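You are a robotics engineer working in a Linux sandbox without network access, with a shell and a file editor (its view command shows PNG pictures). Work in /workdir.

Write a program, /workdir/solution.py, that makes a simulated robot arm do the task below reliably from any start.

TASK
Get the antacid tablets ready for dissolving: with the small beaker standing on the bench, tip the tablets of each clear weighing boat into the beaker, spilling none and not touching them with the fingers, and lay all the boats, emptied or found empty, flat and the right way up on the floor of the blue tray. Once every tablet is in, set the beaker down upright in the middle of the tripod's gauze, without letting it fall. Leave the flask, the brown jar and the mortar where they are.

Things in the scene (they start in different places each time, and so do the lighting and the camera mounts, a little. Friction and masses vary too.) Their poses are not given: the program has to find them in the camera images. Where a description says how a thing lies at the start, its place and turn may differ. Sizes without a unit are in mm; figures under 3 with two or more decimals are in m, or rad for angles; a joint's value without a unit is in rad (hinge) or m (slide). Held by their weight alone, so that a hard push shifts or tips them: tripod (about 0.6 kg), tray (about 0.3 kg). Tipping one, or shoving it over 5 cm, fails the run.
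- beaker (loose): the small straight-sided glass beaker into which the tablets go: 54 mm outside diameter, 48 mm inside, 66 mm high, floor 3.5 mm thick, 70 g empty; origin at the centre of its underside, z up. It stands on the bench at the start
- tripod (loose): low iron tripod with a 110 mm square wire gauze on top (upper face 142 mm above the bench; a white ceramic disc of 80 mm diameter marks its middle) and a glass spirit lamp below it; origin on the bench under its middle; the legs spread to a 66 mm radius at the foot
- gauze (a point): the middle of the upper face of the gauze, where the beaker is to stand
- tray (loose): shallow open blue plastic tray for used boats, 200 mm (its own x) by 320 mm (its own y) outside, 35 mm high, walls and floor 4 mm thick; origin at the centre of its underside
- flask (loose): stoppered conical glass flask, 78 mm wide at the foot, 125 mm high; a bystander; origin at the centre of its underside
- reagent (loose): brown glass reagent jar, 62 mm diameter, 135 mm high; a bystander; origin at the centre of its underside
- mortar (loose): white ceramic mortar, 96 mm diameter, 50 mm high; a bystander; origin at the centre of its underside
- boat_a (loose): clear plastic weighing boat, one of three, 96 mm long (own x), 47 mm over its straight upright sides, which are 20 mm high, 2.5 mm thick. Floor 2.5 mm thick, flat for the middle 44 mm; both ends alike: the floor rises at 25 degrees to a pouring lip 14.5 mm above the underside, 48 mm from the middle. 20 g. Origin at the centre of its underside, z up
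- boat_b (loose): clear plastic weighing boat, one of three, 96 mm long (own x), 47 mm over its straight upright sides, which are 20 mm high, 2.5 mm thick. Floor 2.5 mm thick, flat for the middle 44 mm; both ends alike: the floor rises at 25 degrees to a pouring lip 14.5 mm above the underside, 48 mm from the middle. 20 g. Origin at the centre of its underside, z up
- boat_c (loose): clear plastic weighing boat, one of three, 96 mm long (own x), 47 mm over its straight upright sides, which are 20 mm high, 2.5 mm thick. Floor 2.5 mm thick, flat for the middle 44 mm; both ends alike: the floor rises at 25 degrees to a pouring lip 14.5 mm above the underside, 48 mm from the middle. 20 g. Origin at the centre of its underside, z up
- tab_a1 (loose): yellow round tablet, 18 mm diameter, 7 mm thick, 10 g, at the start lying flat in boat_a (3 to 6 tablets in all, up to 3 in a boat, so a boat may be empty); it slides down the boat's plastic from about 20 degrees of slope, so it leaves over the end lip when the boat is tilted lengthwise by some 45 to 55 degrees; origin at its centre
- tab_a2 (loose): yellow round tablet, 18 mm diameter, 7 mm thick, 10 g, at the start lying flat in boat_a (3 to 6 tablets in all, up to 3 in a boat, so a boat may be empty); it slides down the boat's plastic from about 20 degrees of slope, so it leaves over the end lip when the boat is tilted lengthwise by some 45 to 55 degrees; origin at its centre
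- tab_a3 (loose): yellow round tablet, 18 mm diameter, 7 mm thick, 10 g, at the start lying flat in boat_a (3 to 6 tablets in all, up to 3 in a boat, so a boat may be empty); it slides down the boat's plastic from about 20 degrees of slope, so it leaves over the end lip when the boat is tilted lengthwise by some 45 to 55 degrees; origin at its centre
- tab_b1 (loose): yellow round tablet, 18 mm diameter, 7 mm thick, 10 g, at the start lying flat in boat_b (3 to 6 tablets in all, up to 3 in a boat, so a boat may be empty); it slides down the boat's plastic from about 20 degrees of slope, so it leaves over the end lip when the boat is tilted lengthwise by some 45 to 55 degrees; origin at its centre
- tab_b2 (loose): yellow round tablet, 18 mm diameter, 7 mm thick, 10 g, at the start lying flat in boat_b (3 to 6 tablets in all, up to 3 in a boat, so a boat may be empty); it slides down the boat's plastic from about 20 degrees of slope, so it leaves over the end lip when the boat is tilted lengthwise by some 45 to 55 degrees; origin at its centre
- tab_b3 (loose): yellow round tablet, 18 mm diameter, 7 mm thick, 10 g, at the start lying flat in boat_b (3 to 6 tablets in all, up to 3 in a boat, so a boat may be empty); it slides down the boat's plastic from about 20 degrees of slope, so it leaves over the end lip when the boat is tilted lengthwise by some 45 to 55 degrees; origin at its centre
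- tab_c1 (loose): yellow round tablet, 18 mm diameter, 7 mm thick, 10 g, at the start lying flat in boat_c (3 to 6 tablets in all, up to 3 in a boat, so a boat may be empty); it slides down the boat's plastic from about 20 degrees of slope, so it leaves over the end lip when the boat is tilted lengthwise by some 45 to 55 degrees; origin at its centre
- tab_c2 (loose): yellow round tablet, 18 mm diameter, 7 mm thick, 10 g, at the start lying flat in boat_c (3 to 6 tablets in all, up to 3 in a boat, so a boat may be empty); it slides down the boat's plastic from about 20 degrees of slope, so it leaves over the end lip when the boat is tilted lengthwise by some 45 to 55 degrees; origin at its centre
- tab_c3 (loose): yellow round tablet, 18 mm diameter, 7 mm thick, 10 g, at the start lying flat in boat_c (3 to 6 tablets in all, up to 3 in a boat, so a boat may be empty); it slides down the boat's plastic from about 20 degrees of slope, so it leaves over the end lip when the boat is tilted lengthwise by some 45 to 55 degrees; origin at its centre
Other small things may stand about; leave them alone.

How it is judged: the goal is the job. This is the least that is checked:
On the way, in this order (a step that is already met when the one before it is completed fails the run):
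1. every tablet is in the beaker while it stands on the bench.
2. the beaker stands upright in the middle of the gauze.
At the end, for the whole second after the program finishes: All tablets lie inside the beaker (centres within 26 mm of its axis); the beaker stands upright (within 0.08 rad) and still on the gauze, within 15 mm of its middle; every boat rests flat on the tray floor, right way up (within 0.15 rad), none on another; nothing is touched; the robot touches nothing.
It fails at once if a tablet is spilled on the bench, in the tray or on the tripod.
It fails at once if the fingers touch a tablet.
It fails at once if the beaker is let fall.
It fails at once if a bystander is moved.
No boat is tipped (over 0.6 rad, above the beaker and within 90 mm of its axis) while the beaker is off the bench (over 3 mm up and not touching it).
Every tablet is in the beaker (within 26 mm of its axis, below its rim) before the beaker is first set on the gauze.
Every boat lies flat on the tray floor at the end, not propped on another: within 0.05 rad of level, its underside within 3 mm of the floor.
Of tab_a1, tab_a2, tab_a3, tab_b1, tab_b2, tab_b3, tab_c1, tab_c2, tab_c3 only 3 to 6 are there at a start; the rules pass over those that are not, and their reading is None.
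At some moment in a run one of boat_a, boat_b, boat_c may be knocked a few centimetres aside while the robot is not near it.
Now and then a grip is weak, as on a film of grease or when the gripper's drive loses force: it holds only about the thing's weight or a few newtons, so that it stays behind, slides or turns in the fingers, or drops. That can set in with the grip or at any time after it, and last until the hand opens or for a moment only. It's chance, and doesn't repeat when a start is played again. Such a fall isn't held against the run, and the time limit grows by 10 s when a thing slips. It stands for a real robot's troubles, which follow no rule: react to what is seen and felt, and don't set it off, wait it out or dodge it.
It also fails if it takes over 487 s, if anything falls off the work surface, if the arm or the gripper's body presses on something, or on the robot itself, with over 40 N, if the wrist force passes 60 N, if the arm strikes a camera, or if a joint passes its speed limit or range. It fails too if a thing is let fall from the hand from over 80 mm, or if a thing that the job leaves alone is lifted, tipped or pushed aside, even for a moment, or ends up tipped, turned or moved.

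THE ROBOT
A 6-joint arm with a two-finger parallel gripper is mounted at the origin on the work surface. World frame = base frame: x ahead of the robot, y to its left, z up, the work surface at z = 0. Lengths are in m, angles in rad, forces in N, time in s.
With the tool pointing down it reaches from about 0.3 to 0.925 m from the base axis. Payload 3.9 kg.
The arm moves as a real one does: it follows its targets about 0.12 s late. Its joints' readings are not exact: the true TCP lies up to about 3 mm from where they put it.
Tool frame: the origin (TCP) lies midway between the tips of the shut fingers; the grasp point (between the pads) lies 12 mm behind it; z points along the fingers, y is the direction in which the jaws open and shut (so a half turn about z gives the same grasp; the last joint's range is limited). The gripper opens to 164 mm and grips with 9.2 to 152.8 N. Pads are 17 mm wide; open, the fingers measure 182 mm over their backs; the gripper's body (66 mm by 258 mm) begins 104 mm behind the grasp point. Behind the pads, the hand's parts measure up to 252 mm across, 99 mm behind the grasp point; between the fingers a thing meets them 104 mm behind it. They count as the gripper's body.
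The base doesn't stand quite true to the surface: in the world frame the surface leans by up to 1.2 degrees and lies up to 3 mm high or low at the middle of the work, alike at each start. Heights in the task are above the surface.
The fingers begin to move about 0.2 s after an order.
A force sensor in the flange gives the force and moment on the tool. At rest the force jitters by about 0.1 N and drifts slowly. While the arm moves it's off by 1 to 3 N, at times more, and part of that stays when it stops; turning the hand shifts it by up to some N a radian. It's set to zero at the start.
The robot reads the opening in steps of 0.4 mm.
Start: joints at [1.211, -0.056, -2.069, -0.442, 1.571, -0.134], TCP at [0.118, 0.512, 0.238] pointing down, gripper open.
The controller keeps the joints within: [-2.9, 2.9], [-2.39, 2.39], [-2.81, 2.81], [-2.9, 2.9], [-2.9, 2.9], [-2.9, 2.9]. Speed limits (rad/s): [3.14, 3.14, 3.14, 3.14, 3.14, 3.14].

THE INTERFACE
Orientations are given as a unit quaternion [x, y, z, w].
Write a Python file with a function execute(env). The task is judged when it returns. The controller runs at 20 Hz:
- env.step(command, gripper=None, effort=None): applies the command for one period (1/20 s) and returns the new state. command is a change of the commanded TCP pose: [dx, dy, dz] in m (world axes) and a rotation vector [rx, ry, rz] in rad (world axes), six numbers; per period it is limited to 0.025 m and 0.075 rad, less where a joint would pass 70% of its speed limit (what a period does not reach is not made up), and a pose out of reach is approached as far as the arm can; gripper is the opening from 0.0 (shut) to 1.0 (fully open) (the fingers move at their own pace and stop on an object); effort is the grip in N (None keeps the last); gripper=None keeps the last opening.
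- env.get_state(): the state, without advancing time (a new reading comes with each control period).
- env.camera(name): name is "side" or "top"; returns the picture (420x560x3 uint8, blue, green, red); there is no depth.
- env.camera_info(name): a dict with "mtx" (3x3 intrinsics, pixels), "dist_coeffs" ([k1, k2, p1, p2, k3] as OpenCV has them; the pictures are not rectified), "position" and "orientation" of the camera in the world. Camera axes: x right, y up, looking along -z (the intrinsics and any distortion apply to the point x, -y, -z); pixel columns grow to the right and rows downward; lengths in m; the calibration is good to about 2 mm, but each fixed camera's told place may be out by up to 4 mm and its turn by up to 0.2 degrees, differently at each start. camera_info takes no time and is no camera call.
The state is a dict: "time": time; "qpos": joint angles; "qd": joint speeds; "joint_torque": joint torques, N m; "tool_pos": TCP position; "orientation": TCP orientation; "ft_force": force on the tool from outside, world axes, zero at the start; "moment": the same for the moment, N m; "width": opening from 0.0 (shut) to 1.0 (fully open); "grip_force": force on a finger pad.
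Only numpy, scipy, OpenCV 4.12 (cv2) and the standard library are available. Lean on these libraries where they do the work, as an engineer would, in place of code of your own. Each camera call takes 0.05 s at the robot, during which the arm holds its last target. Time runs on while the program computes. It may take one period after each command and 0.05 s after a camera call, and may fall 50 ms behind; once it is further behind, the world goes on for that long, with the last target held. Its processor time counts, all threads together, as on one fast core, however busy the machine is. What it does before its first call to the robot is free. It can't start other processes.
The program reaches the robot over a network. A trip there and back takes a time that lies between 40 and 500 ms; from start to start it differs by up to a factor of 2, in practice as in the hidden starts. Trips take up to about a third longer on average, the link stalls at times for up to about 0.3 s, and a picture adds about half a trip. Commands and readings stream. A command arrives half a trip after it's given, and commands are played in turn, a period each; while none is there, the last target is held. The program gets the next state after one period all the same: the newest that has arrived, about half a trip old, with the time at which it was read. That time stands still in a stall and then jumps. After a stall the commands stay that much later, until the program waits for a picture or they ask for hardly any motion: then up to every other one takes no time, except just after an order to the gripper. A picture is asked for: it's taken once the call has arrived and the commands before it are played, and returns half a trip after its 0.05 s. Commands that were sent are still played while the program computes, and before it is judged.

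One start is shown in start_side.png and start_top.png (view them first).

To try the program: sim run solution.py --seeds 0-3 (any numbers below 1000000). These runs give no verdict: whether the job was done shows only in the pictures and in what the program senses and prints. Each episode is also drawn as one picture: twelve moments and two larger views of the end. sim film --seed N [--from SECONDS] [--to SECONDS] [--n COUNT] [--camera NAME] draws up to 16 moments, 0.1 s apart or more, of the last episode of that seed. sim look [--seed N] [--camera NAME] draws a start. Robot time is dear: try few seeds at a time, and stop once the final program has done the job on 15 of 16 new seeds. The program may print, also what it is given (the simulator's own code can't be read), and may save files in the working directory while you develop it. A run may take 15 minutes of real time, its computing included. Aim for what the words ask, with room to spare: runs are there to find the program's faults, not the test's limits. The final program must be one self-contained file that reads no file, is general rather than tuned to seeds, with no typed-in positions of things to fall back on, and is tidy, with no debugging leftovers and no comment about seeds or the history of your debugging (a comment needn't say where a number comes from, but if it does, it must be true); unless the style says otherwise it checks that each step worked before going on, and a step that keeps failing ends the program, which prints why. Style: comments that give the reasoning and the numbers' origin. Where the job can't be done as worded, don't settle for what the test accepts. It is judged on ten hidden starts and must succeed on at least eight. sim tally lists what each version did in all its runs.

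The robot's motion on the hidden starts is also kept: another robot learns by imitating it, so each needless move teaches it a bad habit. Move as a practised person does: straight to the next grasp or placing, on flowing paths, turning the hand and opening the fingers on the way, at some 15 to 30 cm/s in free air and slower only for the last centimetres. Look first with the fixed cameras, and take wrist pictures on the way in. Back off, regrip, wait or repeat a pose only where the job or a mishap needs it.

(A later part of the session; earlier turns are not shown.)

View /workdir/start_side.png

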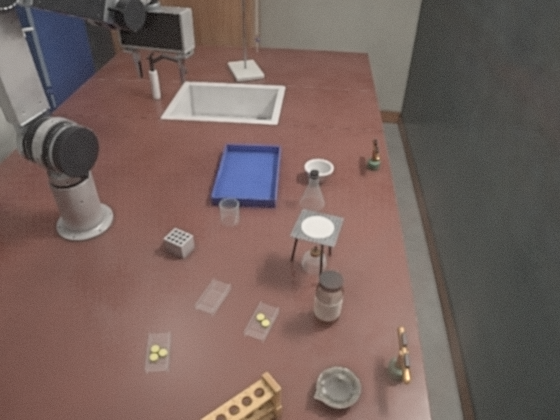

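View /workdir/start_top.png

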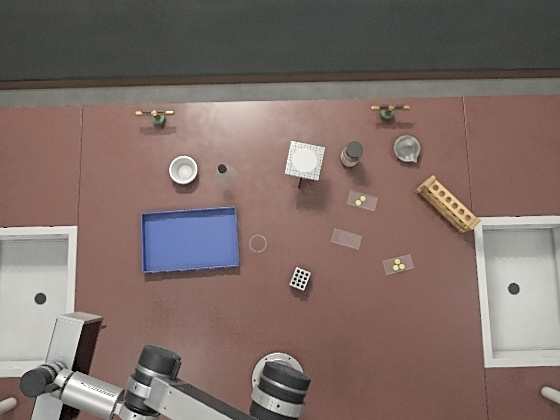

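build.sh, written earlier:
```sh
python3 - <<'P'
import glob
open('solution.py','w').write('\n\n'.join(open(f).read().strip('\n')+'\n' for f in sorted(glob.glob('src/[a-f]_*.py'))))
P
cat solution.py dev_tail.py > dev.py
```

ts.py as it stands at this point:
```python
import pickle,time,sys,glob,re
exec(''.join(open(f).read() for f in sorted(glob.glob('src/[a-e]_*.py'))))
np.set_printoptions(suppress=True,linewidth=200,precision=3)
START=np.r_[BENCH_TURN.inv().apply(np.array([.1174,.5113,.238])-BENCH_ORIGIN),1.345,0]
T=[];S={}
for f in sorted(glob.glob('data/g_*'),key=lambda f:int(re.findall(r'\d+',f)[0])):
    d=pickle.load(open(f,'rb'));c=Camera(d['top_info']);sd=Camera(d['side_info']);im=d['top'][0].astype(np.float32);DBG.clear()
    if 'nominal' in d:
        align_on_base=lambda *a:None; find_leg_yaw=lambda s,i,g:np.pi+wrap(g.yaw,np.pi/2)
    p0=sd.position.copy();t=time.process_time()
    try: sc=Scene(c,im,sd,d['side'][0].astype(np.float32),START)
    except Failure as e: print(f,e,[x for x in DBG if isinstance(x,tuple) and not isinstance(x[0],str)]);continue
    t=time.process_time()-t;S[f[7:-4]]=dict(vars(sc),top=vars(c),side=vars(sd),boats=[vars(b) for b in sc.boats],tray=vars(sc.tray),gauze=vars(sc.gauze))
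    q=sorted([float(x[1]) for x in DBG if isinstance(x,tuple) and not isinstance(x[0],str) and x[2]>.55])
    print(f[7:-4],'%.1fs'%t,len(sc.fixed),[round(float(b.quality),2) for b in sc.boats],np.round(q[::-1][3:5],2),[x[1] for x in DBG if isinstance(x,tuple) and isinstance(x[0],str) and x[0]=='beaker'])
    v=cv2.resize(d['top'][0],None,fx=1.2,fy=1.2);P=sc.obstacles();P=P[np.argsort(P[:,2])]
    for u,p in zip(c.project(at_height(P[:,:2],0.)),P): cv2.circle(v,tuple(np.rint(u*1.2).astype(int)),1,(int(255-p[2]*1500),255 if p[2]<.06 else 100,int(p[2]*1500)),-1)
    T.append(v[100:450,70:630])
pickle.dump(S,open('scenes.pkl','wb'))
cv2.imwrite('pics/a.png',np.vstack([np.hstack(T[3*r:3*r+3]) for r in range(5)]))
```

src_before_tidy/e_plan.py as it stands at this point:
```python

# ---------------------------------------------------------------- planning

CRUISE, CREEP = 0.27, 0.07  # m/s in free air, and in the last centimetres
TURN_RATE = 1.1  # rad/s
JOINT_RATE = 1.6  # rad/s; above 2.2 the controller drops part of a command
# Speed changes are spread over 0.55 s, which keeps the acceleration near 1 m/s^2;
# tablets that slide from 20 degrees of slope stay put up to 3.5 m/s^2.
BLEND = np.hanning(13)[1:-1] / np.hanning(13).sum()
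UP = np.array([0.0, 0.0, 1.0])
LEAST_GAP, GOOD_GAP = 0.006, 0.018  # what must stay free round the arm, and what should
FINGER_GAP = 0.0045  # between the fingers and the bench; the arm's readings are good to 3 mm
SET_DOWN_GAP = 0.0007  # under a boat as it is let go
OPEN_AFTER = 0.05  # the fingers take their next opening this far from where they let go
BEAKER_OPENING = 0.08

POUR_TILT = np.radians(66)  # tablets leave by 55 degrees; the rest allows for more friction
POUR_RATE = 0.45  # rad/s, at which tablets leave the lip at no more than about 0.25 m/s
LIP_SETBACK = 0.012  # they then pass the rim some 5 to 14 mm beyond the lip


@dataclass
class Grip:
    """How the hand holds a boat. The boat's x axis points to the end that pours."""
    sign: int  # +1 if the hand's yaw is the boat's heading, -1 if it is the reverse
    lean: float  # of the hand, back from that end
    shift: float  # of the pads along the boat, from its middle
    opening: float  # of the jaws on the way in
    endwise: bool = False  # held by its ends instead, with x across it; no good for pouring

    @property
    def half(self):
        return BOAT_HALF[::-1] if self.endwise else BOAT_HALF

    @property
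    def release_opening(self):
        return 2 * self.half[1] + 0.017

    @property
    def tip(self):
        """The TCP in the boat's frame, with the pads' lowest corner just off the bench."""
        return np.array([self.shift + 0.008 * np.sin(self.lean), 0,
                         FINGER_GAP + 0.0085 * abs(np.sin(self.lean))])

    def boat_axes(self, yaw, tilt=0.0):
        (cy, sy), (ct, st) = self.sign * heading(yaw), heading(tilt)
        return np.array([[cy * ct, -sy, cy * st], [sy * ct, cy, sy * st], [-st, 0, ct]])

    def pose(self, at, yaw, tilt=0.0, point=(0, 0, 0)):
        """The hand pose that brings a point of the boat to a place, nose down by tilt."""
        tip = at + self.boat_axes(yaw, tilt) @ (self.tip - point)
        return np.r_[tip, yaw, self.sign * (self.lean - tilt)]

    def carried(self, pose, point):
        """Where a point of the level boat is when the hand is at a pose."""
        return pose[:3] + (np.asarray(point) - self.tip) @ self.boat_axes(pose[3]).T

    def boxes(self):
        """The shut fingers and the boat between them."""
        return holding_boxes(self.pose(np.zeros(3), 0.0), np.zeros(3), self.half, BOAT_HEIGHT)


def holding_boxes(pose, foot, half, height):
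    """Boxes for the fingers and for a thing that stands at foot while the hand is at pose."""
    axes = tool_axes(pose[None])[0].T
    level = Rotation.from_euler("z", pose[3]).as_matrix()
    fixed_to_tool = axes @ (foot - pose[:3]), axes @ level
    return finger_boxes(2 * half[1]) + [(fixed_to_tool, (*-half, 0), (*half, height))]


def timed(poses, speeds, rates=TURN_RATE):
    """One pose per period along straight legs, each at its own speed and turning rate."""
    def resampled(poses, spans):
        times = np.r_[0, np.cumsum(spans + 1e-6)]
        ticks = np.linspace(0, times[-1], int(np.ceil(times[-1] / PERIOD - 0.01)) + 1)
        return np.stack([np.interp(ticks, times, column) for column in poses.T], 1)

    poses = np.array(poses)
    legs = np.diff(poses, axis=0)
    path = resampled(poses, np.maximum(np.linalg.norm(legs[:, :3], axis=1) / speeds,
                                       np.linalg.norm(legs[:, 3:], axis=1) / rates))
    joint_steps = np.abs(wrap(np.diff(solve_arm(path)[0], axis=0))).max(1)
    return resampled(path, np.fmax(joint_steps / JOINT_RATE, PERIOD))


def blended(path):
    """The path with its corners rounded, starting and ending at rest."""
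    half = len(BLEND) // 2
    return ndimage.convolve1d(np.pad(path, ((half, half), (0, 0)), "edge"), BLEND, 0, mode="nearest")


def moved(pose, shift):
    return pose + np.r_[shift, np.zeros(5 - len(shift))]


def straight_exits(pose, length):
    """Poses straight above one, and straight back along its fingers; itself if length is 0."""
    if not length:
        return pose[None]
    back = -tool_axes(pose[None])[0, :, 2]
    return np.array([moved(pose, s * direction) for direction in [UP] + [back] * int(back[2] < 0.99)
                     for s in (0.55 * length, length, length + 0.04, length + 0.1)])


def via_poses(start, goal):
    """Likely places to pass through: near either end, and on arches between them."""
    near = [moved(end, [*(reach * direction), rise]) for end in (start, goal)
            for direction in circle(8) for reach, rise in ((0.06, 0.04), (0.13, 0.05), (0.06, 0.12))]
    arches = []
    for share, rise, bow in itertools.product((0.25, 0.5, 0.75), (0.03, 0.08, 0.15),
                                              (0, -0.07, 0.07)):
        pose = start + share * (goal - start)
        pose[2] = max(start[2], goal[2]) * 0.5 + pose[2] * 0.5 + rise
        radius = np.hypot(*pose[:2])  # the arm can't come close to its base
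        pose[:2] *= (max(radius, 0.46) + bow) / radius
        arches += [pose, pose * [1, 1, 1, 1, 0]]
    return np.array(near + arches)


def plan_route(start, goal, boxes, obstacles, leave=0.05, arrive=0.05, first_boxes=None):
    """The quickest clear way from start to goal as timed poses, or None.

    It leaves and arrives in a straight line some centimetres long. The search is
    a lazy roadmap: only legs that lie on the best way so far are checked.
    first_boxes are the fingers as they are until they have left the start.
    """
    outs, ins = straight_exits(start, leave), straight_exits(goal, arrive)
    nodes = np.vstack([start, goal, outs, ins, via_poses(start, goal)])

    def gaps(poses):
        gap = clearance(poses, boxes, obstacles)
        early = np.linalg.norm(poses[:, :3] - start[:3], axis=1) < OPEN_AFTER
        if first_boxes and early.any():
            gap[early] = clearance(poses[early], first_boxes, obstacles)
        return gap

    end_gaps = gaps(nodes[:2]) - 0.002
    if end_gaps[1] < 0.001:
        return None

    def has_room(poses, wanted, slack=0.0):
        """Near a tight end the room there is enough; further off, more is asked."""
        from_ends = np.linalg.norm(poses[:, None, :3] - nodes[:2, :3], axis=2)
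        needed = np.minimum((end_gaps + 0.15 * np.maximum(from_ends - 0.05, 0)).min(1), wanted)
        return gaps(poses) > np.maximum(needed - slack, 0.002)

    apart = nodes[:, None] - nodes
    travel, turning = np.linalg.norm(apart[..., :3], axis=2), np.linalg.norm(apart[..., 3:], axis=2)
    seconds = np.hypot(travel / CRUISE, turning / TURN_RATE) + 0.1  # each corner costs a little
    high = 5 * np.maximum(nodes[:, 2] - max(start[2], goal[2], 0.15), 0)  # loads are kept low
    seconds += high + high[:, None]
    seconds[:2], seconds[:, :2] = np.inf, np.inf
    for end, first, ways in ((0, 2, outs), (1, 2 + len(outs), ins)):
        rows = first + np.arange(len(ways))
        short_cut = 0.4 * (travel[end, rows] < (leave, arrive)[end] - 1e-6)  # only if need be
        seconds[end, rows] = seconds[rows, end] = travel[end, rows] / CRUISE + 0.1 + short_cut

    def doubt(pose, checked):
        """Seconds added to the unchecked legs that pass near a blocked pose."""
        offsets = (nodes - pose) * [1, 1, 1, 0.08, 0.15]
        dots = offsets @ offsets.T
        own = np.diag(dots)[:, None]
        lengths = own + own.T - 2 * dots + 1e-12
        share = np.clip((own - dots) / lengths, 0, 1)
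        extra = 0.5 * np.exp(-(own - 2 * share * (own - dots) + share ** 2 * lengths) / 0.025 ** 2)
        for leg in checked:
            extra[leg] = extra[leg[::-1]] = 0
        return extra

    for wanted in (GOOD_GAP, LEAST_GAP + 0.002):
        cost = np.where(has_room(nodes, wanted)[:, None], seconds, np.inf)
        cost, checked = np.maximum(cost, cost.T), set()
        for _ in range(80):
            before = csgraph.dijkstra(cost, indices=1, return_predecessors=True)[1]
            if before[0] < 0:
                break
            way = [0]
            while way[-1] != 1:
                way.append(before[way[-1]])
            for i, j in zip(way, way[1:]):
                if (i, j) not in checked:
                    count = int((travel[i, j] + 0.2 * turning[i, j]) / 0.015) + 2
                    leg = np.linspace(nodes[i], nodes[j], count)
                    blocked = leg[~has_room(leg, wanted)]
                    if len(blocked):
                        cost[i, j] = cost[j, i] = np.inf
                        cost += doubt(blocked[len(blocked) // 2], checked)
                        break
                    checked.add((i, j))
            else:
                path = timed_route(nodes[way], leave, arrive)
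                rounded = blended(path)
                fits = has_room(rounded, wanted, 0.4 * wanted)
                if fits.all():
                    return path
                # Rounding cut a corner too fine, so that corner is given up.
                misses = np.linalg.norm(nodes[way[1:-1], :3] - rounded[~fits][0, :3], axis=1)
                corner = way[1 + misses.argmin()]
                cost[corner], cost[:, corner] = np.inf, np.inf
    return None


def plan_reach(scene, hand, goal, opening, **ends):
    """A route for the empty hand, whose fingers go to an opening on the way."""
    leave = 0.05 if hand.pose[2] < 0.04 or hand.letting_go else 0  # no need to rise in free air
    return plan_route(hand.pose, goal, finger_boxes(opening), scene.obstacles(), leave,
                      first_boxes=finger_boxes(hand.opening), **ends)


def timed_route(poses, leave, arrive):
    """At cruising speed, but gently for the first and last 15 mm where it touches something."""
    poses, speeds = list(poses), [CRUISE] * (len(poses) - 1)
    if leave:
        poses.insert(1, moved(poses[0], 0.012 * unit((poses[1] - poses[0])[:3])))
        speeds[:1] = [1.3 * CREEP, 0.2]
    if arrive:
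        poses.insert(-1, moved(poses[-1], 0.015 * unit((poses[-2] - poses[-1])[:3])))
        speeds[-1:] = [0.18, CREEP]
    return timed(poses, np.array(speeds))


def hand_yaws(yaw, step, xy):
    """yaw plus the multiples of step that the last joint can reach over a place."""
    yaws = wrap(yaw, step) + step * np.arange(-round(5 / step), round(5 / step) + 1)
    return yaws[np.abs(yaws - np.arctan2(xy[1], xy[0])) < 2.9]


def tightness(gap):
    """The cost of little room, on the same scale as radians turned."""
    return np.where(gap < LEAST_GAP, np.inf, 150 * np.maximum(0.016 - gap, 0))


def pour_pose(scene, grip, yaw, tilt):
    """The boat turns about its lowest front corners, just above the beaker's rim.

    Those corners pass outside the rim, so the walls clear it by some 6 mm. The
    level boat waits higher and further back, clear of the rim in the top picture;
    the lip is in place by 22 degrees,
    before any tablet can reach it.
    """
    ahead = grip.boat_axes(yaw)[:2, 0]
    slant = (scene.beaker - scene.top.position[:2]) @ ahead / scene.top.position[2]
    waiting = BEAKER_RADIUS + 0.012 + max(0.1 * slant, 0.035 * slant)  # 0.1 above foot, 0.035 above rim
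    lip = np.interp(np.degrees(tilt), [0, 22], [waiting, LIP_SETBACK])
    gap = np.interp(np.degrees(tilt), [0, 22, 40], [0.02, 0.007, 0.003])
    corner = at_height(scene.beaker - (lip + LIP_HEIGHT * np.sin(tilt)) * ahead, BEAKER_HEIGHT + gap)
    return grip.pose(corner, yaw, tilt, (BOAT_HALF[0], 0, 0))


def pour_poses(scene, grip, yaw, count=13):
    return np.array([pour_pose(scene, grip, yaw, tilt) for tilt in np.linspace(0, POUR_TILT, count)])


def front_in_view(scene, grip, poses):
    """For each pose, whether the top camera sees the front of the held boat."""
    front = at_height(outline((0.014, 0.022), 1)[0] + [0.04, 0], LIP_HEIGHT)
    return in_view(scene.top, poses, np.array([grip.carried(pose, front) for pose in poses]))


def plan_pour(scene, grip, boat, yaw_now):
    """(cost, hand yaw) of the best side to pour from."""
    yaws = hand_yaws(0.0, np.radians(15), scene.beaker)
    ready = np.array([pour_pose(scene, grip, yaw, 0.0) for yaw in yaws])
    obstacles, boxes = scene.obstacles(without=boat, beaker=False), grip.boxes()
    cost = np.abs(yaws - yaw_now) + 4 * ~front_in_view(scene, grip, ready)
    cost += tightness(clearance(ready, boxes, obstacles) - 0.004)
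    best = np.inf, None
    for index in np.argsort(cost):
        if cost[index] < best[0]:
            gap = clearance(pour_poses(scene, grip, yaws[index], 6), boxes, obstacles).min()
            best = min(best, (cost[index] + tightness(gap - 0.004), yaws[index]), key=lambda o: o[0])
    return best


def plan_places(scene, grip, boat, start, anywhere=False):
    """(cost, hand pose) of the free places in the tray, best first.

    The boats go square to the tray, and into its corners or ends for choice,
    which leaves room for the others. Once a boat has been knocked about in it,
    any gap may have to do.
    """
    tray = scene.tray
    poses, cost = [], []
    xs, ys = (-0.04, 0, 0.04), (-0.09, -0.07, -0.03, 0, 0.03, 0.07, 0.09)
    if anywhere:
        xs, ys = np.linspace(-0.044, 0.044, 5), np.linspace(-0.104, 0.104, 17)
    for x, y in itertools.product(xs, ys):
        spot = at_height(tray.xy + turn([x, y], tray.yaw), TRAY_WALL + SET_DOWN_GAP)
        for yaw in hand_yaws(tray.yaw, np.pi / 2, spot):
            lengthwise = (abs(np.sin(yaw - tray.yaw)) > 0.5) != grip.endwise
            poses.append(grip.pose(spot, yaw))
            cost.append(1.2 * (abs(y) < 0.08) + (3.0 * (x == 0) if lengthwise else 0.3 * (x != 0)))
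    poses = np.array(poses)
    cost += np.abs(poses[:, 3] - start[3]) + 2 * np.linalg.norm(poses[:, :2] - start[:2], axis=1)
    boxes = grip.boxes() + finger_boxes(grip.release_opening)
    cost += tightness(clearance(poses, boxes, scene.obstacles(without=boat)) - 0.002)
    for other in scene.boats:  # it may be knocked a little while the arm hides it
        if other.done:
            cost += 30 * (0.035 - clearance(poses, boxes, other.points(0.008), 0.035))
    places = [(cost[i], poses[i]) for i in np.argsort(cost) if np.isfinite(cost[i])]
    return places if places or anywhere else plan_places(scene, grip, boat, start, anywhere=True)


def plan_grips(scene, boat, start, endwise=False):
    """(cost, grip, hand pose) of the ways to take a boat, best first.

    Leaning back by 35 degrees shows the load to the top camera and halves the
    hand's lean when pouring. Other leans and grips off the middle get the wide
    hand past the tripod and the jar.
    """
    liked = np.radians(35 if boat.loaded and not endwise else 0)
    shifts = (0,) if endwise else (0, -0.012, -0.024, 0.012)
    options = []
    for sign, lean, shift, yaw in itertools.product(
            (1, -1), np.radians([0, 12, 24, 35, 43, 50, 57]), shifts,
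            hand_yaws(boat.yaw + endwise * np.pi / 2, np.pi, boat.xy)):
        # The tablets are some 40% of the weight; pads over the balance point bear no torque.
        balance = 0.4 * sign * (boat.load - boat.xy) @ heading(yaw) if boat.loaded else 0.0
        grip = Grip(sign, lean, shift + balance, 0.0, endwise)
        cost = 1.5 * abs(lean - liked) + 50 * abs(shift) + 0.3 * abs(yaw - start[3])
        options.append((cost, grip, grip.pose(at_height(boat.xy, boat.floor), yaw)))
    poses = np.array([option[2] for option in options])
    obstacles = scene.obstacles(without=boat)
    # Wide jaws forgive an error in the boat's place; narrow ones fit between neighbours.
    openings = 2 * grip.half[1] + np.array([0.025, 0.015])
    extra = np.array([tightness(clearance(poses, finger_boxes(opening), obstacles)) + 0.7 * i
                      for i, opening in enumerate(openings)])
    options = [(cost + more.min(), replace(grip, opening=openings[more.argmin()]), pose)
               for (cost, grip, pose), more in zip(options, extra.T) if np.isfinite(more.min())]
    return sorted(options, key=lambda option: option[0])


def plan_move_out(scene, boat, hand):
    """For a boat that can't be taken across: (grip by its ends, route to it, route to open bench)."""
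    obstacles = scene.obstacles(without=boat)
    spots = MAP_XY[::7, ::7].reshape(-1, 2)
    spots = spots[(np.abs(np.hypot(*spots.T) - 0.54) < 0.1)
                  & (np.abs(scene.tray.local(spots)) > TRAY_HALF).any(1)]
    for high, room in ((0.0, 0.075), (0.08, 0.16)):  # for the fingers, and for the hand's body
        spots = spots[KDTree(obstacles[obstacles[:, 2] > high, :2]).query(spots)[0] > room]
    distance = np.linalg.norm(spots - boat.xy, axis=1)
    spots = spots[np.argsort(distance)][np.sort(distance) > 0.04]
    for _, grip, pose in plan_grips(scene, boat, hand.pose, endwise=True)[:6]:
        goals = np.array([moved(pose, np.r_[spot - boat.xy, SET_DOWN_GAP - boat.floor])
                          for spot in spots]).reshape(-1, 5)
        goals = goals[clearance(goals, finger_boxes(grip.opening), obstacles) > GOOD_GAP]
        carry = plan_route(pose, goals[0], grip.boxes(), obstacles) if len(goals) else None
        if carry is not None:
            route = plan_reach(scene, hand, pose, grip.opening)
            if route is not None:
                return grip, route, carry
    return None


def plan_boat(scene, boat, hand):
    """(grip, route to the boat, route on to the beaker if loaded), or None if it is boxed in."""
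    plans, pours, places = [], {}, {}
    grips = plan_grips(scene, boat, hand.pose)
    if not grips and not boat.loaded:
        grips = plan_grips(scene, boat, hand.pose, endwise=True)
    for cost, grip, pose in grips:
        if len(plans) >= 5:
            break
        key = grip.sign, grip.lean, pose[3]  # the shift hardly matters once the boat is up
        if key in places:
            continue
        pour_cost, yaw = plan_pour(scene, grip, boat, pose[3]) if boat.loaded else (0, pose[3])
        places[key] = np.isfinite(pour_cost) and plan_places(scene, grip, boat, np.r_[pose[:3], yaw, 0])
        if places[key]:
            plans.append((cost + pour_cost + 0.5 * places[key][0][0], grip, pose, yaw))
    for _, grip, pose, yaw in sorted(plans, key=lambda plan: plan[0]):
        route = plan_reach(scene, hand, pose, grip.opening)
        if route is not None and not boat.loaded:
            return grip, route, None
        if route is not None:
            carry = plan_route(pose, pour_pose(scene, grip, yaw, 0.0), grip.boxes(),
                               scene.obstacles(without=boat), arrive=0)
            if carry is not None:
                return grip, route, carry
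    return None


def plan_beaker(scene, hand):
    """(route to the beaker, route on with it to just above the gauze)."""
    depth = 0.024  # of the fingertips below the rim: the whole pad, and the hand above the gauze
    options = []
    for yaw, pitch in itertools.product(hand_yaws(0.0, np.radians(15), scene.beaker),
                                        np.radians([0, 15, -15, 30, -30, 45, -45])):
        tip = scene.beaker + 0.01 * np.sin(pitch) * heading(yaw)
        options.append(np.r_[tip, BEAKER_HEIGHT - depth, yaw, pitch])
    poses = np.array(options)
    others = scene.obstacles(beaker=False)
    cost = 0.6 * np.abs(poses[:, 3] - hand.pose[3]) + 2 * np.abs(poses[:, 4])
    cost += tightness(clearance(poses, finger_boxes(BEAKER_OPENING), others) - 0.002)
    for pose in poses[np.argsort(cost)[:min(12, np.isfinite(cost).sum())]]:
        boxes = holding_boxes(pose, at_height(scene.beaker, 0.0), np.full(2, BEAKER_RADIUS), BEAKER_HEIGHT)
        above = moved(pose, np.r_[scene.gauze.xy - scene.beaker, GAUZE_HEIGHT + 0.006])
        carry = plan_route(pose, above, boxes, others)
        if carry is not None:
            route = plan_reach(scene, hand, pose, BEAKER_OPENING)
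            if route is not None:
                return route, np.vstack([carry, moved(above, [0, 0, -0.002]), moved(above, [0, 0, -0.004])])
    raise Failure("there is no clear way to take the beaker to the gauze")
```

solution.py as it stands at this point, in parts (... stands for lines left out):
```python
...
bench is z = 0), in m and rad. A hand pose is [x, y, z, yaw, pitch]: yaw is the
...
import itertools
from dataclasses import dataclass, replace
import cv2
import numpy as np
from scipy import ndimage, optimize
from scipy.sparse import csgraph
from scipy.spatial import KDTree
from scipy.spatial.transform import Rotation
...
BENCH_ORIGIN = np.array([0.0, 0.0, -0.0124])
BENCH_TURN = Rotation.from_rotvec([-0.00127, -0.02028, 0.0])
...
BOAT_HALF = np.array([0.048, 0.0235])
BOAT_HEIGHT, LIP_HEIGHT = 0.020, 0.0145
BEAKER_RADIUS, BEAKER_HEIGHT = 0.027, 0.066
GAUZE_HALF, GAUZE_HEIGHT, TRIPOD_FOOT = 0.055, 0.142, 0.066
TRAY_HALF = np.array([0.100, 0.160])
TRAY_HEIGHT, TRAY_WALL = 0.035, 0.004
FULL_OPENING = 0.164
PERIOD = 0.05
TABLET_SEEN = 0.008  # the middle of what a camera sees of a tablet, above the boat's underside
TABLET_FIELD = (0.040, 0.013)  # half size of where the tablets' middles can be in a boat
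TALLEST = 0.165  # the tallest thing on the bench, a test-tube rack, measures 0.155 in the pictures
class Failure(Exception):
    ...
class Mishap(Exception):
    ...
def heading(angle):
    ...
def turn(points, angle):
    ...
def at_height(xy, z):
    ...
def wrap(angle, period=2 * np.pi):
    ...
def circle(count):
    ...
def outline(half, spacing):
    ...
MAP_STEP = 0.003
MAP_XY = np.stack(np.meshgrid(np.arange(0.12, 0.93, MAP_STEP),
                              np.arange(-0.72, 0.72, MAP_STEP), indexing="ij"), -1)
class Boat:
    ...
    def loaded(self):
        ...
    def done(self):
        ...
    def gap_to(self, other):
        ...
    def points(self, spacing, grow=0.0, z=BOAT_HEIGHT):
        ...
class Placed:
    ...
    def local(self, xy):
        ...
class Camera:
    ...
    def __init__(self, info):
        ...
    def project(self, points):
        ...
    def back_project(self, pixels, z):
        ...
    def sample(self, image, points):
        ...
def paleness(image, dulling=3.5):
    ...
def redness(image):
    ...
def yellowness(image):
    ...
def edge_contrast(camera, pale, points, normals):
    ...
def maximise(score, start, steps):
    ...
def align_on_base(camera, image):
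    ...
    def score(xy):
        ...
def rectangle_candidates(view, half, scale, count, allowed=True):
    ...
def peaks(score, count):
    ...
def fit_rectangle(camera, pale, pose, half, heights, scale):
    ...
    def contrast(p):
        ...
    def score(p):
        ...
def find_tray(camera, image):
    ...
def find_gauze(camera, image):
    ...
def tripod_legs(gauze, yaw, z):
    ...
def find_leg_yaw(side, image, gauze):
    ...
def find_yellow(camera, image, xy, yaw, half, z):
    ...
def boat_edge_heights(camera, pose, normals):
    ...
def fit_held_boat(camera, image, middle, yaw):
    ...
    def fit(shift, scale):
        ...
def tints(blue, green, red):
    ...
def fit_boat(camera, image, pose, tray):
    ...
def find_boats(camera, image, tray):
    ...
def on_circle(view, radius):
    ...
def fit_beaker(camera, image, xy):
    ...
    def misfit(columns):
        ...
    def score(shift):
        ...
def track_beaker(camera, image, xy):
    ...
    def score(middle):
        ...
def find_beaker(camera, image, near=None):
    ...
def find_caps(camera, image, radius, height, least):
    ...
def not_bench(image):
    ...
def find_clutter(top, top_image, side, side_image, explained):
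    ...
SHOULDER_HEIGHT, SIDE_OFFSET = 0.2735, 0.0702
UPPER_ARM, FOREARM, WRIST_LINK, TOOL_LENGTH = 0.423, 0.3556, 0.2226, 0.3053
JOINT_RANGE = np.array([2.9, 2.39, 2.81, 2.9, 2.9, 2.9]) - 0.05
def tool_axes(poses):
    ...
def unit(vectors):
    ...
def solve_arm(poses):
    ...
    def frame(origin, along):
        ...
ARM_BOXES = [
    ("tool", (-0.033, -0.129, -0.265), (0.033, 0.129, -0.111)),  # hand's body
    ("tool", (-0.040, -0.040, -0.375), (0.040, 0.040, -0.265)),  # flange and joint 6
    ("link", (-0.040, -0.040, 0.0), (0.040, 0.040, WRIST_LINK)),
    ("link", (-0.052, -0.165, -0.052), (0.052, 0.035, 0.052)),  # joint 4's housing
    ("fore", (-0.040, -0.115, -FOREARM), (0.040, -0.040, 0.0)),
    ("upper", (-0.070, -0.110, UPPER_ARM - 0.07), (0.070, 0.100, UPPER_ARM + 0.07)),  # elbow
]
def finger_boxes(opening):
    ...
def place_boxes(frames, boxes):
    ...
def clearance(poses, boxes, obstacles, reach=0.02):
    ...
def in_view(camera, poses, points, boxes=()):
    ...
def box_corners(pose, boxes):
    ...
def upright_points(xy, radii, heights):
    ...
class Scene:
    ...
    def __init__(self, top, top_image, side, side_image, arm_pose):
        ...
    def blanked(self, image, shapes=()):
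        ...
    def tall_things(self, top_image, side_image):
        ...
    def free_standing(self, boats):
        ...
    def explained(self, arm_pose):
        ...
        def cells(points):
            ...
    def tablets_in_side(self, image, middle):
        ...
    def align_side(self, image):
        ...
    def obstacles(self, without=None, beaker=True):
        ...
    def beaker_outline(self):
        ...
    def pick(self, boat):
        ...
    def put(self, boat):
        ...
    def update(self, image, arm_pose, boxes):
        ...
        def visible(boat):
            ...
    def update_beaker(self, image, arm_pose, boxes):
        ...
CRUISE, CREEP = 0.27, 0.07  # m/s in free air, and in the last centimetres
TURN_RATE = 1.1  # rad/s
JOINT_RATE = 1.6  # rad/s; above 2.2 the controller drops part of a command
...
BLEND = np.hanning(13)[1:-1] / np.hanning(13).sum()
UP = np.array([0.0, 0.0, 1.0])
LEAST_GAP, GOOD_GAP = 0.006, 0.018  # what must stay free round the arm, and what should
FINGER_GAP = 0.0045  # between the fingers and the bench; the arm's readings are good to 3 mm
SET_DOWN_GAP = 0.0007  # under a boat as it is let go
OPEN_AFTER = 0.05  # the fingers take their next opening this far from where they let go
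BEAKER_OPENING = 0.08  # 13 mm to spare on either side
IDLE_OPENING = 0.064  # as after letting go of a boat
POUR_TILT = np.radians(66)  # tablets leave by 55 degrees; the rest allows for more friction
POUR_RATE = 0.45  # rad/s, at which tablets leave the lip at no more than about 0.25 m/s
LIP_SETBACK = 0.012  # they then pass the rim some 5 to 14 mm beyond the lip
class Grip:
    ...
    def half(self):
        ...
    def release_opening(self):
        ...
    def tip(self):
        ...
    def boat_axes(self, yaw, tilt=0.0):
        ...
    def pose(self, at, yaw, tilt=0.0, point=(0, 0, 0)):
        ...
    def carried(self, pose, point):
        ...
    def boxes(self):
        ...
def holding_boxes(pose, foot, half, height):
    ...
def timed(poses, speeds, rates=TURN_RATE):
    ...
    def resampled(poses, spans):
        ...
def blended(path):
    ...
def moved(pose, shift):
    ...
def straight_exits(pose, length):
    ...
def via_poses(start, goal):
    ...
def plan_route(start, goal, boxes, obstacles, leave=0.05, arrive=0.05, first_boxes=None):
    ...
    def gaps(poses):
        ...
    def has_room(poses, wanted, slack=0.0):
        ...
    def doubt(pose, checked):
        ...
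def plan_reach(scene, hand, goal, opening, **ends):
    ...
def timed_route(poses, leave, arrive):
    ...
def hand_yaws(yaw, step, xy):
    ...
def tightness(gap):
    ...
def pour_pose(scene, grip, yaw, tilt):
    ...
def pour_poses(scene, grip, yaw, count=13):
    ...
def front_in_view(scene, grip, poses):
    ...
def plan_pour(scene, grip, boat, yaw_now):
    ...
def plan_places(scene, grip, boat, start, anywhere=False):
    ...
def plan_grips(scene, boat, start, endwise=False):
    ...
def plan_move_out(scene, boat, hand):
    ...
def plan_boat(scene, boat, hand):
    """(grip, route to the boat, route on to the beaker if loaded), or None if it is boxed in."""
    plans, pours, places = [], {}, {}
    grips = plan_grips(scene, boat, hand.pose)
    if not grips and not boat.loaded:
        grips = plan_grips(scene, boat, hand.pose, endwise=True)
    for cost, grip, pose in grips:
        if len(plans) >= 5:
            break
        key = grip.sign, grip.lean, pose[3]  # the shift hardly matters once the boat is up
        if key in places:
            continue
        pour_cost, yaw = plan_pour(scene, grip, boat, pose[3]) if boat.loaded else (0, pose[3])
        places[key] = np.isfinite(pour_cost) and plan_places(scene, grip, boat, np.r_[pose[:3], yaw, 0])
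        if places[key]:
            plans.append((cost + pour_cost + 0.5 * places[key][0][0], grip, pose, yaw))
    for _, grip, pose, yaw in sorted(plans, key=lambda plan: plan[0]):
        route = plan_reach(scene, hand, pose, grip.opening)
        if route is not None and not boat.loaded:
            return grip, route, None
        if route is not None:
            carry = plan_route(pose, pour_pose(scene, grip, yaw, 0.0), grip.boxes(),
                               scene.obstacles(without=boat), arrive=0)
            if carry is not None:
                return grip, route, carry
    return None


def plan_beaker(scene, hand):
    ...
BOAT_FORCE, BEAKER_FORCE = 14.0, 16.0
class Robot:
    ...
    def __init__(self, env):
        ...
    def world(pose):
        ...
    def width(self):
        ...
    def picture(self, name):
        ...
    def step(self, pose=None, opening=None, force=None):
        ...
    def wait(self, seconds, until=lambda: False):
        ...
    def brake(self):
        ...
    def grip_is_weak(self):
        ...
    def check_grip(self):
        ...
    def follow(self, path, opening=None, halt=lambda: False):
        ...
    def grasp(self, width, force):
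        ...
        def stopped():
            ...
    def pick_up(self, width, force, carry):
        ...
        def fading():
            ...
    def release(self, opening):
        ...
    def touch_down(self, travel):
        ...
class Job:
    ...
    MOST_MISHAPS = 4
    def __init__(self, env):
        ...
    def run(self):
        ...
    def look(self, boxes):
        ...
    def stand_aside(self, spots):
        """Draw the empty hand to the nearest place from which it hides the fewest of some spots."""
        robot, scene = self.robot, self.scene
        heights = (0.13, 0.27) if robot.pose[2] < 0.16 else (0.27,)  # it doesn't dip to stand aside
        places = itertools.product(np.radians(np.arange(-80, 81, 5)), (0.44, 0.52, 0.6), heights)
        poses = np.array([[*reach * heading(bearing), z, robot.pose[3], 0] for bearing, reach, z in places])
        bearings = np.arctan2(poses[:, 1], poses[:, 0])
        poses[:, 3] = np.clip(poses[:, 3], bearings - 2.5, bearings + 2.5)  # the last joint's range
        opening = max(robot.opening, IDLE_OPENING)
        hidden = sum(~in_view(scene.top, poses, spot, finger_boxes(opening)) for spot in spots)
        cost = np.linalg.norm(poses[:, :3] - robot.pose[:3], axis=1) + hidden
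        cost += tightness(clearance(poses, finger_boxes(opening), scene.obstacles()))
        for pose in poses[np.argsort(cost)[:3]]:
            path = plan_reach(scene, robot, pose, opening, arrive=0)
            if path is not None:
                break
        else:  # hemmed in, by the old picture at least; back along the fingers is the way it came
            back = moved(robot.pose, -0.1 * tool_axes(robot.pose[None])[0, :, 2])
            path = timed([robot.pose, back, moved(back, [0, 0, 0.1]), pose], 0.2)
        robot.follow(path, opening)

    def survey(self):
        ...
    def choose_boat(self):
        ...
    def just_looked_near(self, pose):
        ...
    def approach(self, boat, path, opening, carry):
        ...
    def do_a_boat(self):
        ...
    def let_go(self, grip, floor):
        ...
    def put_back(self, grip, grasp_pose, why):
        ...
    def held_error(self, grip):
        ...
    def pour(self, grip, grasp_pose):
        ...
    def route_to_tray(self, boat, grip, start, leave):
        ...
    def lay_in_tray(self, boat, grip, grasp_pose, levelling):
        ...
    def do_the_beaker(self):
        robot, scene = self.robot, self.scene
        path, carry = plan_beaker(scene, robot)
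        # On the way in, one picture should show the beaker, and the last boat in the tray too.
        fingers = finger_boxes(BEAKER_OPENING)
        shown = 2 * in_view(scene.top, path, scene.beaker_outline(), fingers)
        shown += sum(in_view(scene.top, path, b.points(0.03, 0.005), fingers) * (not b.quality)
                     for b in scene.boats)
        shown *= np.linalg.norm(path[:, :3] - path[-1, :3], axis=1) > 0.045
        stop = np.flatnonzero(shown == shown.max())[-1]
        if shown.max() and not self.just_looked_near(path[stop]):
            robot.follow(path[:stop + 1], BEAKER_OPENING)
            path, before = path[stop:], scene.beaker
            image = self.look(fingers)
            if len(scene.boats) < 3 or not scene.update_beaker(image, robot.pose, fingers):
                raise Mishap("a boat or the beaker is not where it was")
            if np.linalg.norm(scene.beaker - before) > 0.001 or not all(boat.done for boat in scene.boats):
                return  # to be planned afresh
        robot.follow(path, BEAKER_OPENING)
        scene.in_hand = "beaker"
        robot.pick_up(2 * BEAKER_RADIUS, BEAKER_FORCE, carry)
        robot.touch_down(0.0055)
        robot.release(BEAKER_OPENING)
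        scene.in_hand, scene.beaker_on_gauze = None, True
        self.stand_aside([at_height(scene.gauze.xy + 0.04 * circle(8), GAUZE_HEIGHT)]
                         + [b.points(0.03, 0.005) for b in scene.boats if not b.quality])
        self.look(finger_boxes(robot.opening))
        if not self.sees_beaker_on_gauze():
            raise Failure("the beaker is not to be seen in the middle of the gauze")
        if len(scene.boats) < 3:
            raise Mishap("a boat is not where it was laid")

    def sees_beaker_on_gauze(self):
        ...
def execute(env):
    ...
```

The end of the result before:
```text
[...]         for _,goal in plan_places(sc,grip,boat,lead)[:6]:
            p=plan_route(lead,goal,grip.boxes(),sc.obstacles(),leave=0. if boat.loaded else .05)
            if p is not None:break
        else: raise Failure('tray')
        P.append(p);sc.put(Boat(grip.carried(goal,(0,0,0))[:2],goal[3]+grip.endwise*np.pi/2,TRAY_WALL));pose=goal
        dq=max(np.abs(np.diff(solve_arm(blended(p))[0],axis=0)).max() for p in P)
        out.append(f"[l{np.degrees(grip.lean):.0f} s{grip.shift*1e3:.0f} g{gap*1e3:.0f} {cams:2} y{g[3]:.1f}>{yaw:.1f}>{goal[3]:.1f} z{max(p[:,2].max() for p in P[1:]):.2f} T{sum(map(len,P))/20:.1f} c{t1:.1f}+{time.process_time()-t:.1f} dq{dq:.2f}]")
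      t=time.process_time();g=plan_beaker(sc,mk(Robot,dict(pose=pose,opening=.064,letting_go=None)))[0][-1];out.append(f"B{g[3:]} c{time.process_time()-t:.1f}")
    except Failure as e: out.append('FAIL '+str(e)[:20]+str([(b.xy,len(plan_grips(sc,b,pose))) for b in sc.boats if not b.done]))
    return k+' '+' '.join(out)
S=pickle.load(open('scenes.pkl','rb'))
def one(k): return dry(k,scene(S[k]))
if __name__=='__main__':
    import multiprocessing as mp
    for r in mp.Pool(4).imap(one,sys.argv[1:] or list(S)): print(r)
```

```bash
cd /workdir
python3 - <<'E'
def edit(f,a,b):
    s=open('src/'+f).read(); assert s.count(a)==1,a; open('src/'+f,'w').write(s.replace(a,b))
edit('e_plan.py','plans, pours, places = [], {}, {}','plans, places = [], {}')
edit('f_run.py','''        poses = np.array([[*reach * heading(bearing), z, robot.pose[3], 0] for bearing, reach, z in places])
''','''        poses = np.array([[*reach * heading(bearing), z, robot.pose[3], 0]
                          for bearing, reach, z in places])
''')
edit('f_run.py','''            if np.linalg.norm(scene.beaker - before) > 0.001 or not all(boat.done for boat in scene.boats):
''','''            if np.linalg.norm(scene.beaker - before) > 0.001 or not all(b.done for b in scene.boats):
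''')
E
sh build.sh; python3 -m pyflakes solution.py
python3 - <<'E'
import ast,re
s=open('/workdir/solution.py').read();t=ast.parse(s)
names=[n.name for n in ast.walk(t) if isinstance(n,(ast.FunctionDef,ast.ClassDef))]+[x.id for n in t.body if isinstance(n,ast.Assign) for tg in n.targets for x in ast.walk(tg) if isinstance(x,ast.Name)]
print([n for n in names if len(re.findall(r'\b'+n+r'\b',s))<2])
for f in ast.walk(t):
    if isinstance(f,ast.FunctionDef):
        used={x.id for x in ast.walk(f) if isinstance(x,ast.Name)}
        u=[a.arg for a in f.args.args if a.arg not in used]
        if u: print(f.name,u)
E
sed -i 's/^np.set_printoptions/DBG=[]\nnp.set_printoptions/' ts.py; cp scenes.pkl scenes_old.pkl; OMP_NUM_THREADS=1 OPENBLAS_NUM_THREADS=1 python3 ts.py | awk '{print $1,$2,$3,$4,$5,$6}' | tail -50
python3 - <<'E'
import pickle,numpy as np
a,b=[pickle.load(open('/workdir/'+f,'rb')) for f in('scenes.pkl','scenes_old.pkl')]
print(len(a),len(b),max(np.abs(a[k]['beaker']-b[k]['beaker']).max() for k in a))
E
OMP_NUM_THREADS=1 OPENBLAS_NUM_THREADS=1 timeout 600 python3 -u tp.py > tp.out; wc -l tp.out; grep -E "FAIL|END|BLIND" tp.out
```

```text
['execute']
00 1.7s 5404 [1.0, 1.0, 1.0]
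01 1.5s 6096 [1.0, 1.0, 1.0]
02 1.5s 6281 [1.0, 1.0, 1.0]
03 1.7s 6123 [1.0, 1.0, 1.0]
04 1.4s 5692 [1.0, 1.0, 1.0]
05 1.1s 5803 [1.0, 1.0, 1.0]
06 1.4s 5724 [1.0, 1.0, 1.0]
07 1.4s 5931 [1.0, 1.0, 1.0]
08 1.5s 6089 [1.0, 1.0, 1.0]
09 1.7s 5959 [1.0, 1.0, 1.0]
10 1.5s 6253 [1.0, 1.0, 1.0]
11 1.5s 5380 [1.0, 1.0, 1.0]
12 1.5s 6314 [1.0, 1.0, 1.0]
13 1.3s 6271 [1.0, 1.0, 1.0]
14 1.3s 6216 [1.0, 1.0, 1.0]
15 1.3s 5879 [1.0, 1.0, 0.94]
100 1.2s 5267 [1.0, 1.0, 1.0]
101 1.2s 4848 [1.0, 1.0, 1.0]
102 1.2s 5217 [1.0, 1.0, 0.86]
103 1.2s 5687 [1.0, 1.0, 1.0]
104 1.3s 5220 [1.0, 1.0, 0.99]
105 1.3s 5207 [1.0, 1.0, 1.0]
106 1.3s 5513 [1.0, 1.0, 1.0]
107 1.2s 5470 [1.0, 1.0, 1.0]
108 1.4s 5177 [1.0, 1.0, 1.0]
109 1.1s 4868 [1.0, 1.0, 1.0]
110 1.1s 4596 [1.0, 0.98, 0.94]
111 1.1s 5378 [1.0, 1.0, 1.0]
112 1.2s 4379 [1.0, 1.0, 1.0]
113 1.4s 5454 [1.0, 1.0, 1.0]
114 1.1s 5541 [1.0, 1.0, 1.0]
115 1.3s 5704 [1.0, 1.0, 1.0]
116 1.5s 5153 [1.0, 1.0, 1.0]
117 1.5s 5297 [1.0, 1.0, 1.0]
118 1.2s 4899 [1.0, 1.0, 1.0]
119 1.2s 5083 [1.0, 1.0, 1.0]
120 1.2s 5779 [1.0, 1.0, 1.0]
121 1.2s 5195 [1.0, 1.0, 1.0]
122 1.3s 6025 [1.0, 1.0, 1.0]
123 1.2s 5454 [1.0, 1.0, 1.0]
124 1.3s 5045 [1.0, 0.99, 0.94]
125 1.3s 5043 [1.0, 1.0, 1.0]
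126 1.2s 5661 [1.0, 1.0, 1.0]
127 1.2s 5246 [1.0, 1.0, 1.0]
128 1.3s 5646 [1.0, 1.0, 1.0]
129 1.2s 5129 [1.0, 1.0, 1.0]
46 46 0.0
0 tp.out
multiprocessing.pool.RemoteTraceback: 
"""
Traceback (most recent call last):
  File "/workdir/tp.py", line 36, in one
    def one(k): return dry(k,scene(S[k]))
                       ~~~^^^^^^^^^^^^^^^
  File "/workdir/tp.py", line 32, in dry
    t=time.process_time();g=plan_beaker(sc,mk(Robot,dict(pose=pose,opening=.064,letting_go=None)))[0][-1];out.append(f"B{g[3:]} c{time.process_time()-t:.1f}")
                            ~~~~~~~~~~~^^^^^^^^^^^^^^^^^^^^^^^^^^^^^^^^^^^^^^^^^^^^^^^^^^^^^^^^^^^
  File "<string>", line 1203, in plan_beaker
  File "<string>", line 875, in holding_boxes
TypeError: bad operand type for unary -: 'tuple'
"""

The above exception was the direct cause of the following exception:

Traceback (most recent call last):
  File "/workdir/tp.py", line 39, in <module>
    for r in mp.Pool(4).imap(one,sys.argv[1:] or list(S)): print(r)
             ~~~~~~~~~~~~~~~^^^^^^^^^^^^^^^^^^^^^^^^^^^^^
TypeError: bad operand type for unary -: 'tuple'
```

```bash
cd /workdir
python3 - <<'E'
def edit(f,a,b):
    s=open('src/'+f).read(); assert s.count(a)==1,a; open('src/'+f,'w').write(s.replace(a,b))
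edit('e_plan.py','''    for pose in poses[np.argsort(cost)[:min(12, np.isfinite(cost).sum())]]:
        boxes = holding_boxes(pose, at_height(scene.beaker, 0.0), (BEAKER_RADIUS,) * 2, BEAKER_HEIGHT)
''','''    foot, half = at_height(scene.beaker, 0.0), np.full(2, BEAKER_RADIUS)
    for pose in poses[np.argsort(cost)[:min(12, np.isfinite(cost).sum())]]:
        boxes = holding_boxes(pose, foot, half, BEAKER_HEIGHT)
''')
E
sh build.sh
OMP_NUM_THREADS=1 OPENBLAS_NUM_THREADS=1 timeout 600 python3 -u tp.py > tp.out; wc -l tp.out; grep -E "FAIL|END|BLIND" tp.out; sim tally | tail -20
```

```text
46 tp.out
version 1, grab.py: 2 runs, on seeds 0-1; peak wrist force 0 N, highest fall 0 mm, largest shift of a thing to be left alone 0 mm
version 2, grab.py: 16 runs, on seeds 0-15; peak wrist force 0 N, highest fall 0 mm, largest shift of a thing to be left alone 0 mm
version 3, probe.py: 1 runs, on seeds 8; peak wrist force 60 N, highest fall 0 mm, largest shift of a thing to be left alone 0 mm
version 4, probe.py: 1 runs, on seeds 8; peak wrist force 29 N, highest fall 0 mm, largest shift of a thing to be left alone 0 mm
version 5, dev.py: 1 runs, on seeds 0; peak wrist force 4 N, highest fall 1 mm, largest shift of a thing to be left alone 0 mm
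version 6, dev.py: 1 runs, on seeds 0; peak wrist force 12 N, highest fall 55 mm, largest shift of a thing to be left alone 0 mm
version 7, dev.py: 4 runs, on seeds 1-4; peak wrist force 13 N, highest fall 55 mm, largest shift of a thing to be left alone 0 mm
version 8, dev.py: 5 runs, on seeds 1,5-7,12; peak wrist force 13 N, highest fall 58 mm, largest shift of a thing to be left alone 0 mm
version 9, dev.py: 5 runs, on seeds 6,200-203; peak wrist force 15 N, highest fall 62 mm, largest shift of a thing to be left alone 0 mm
The program as it stands hasn't run.
```

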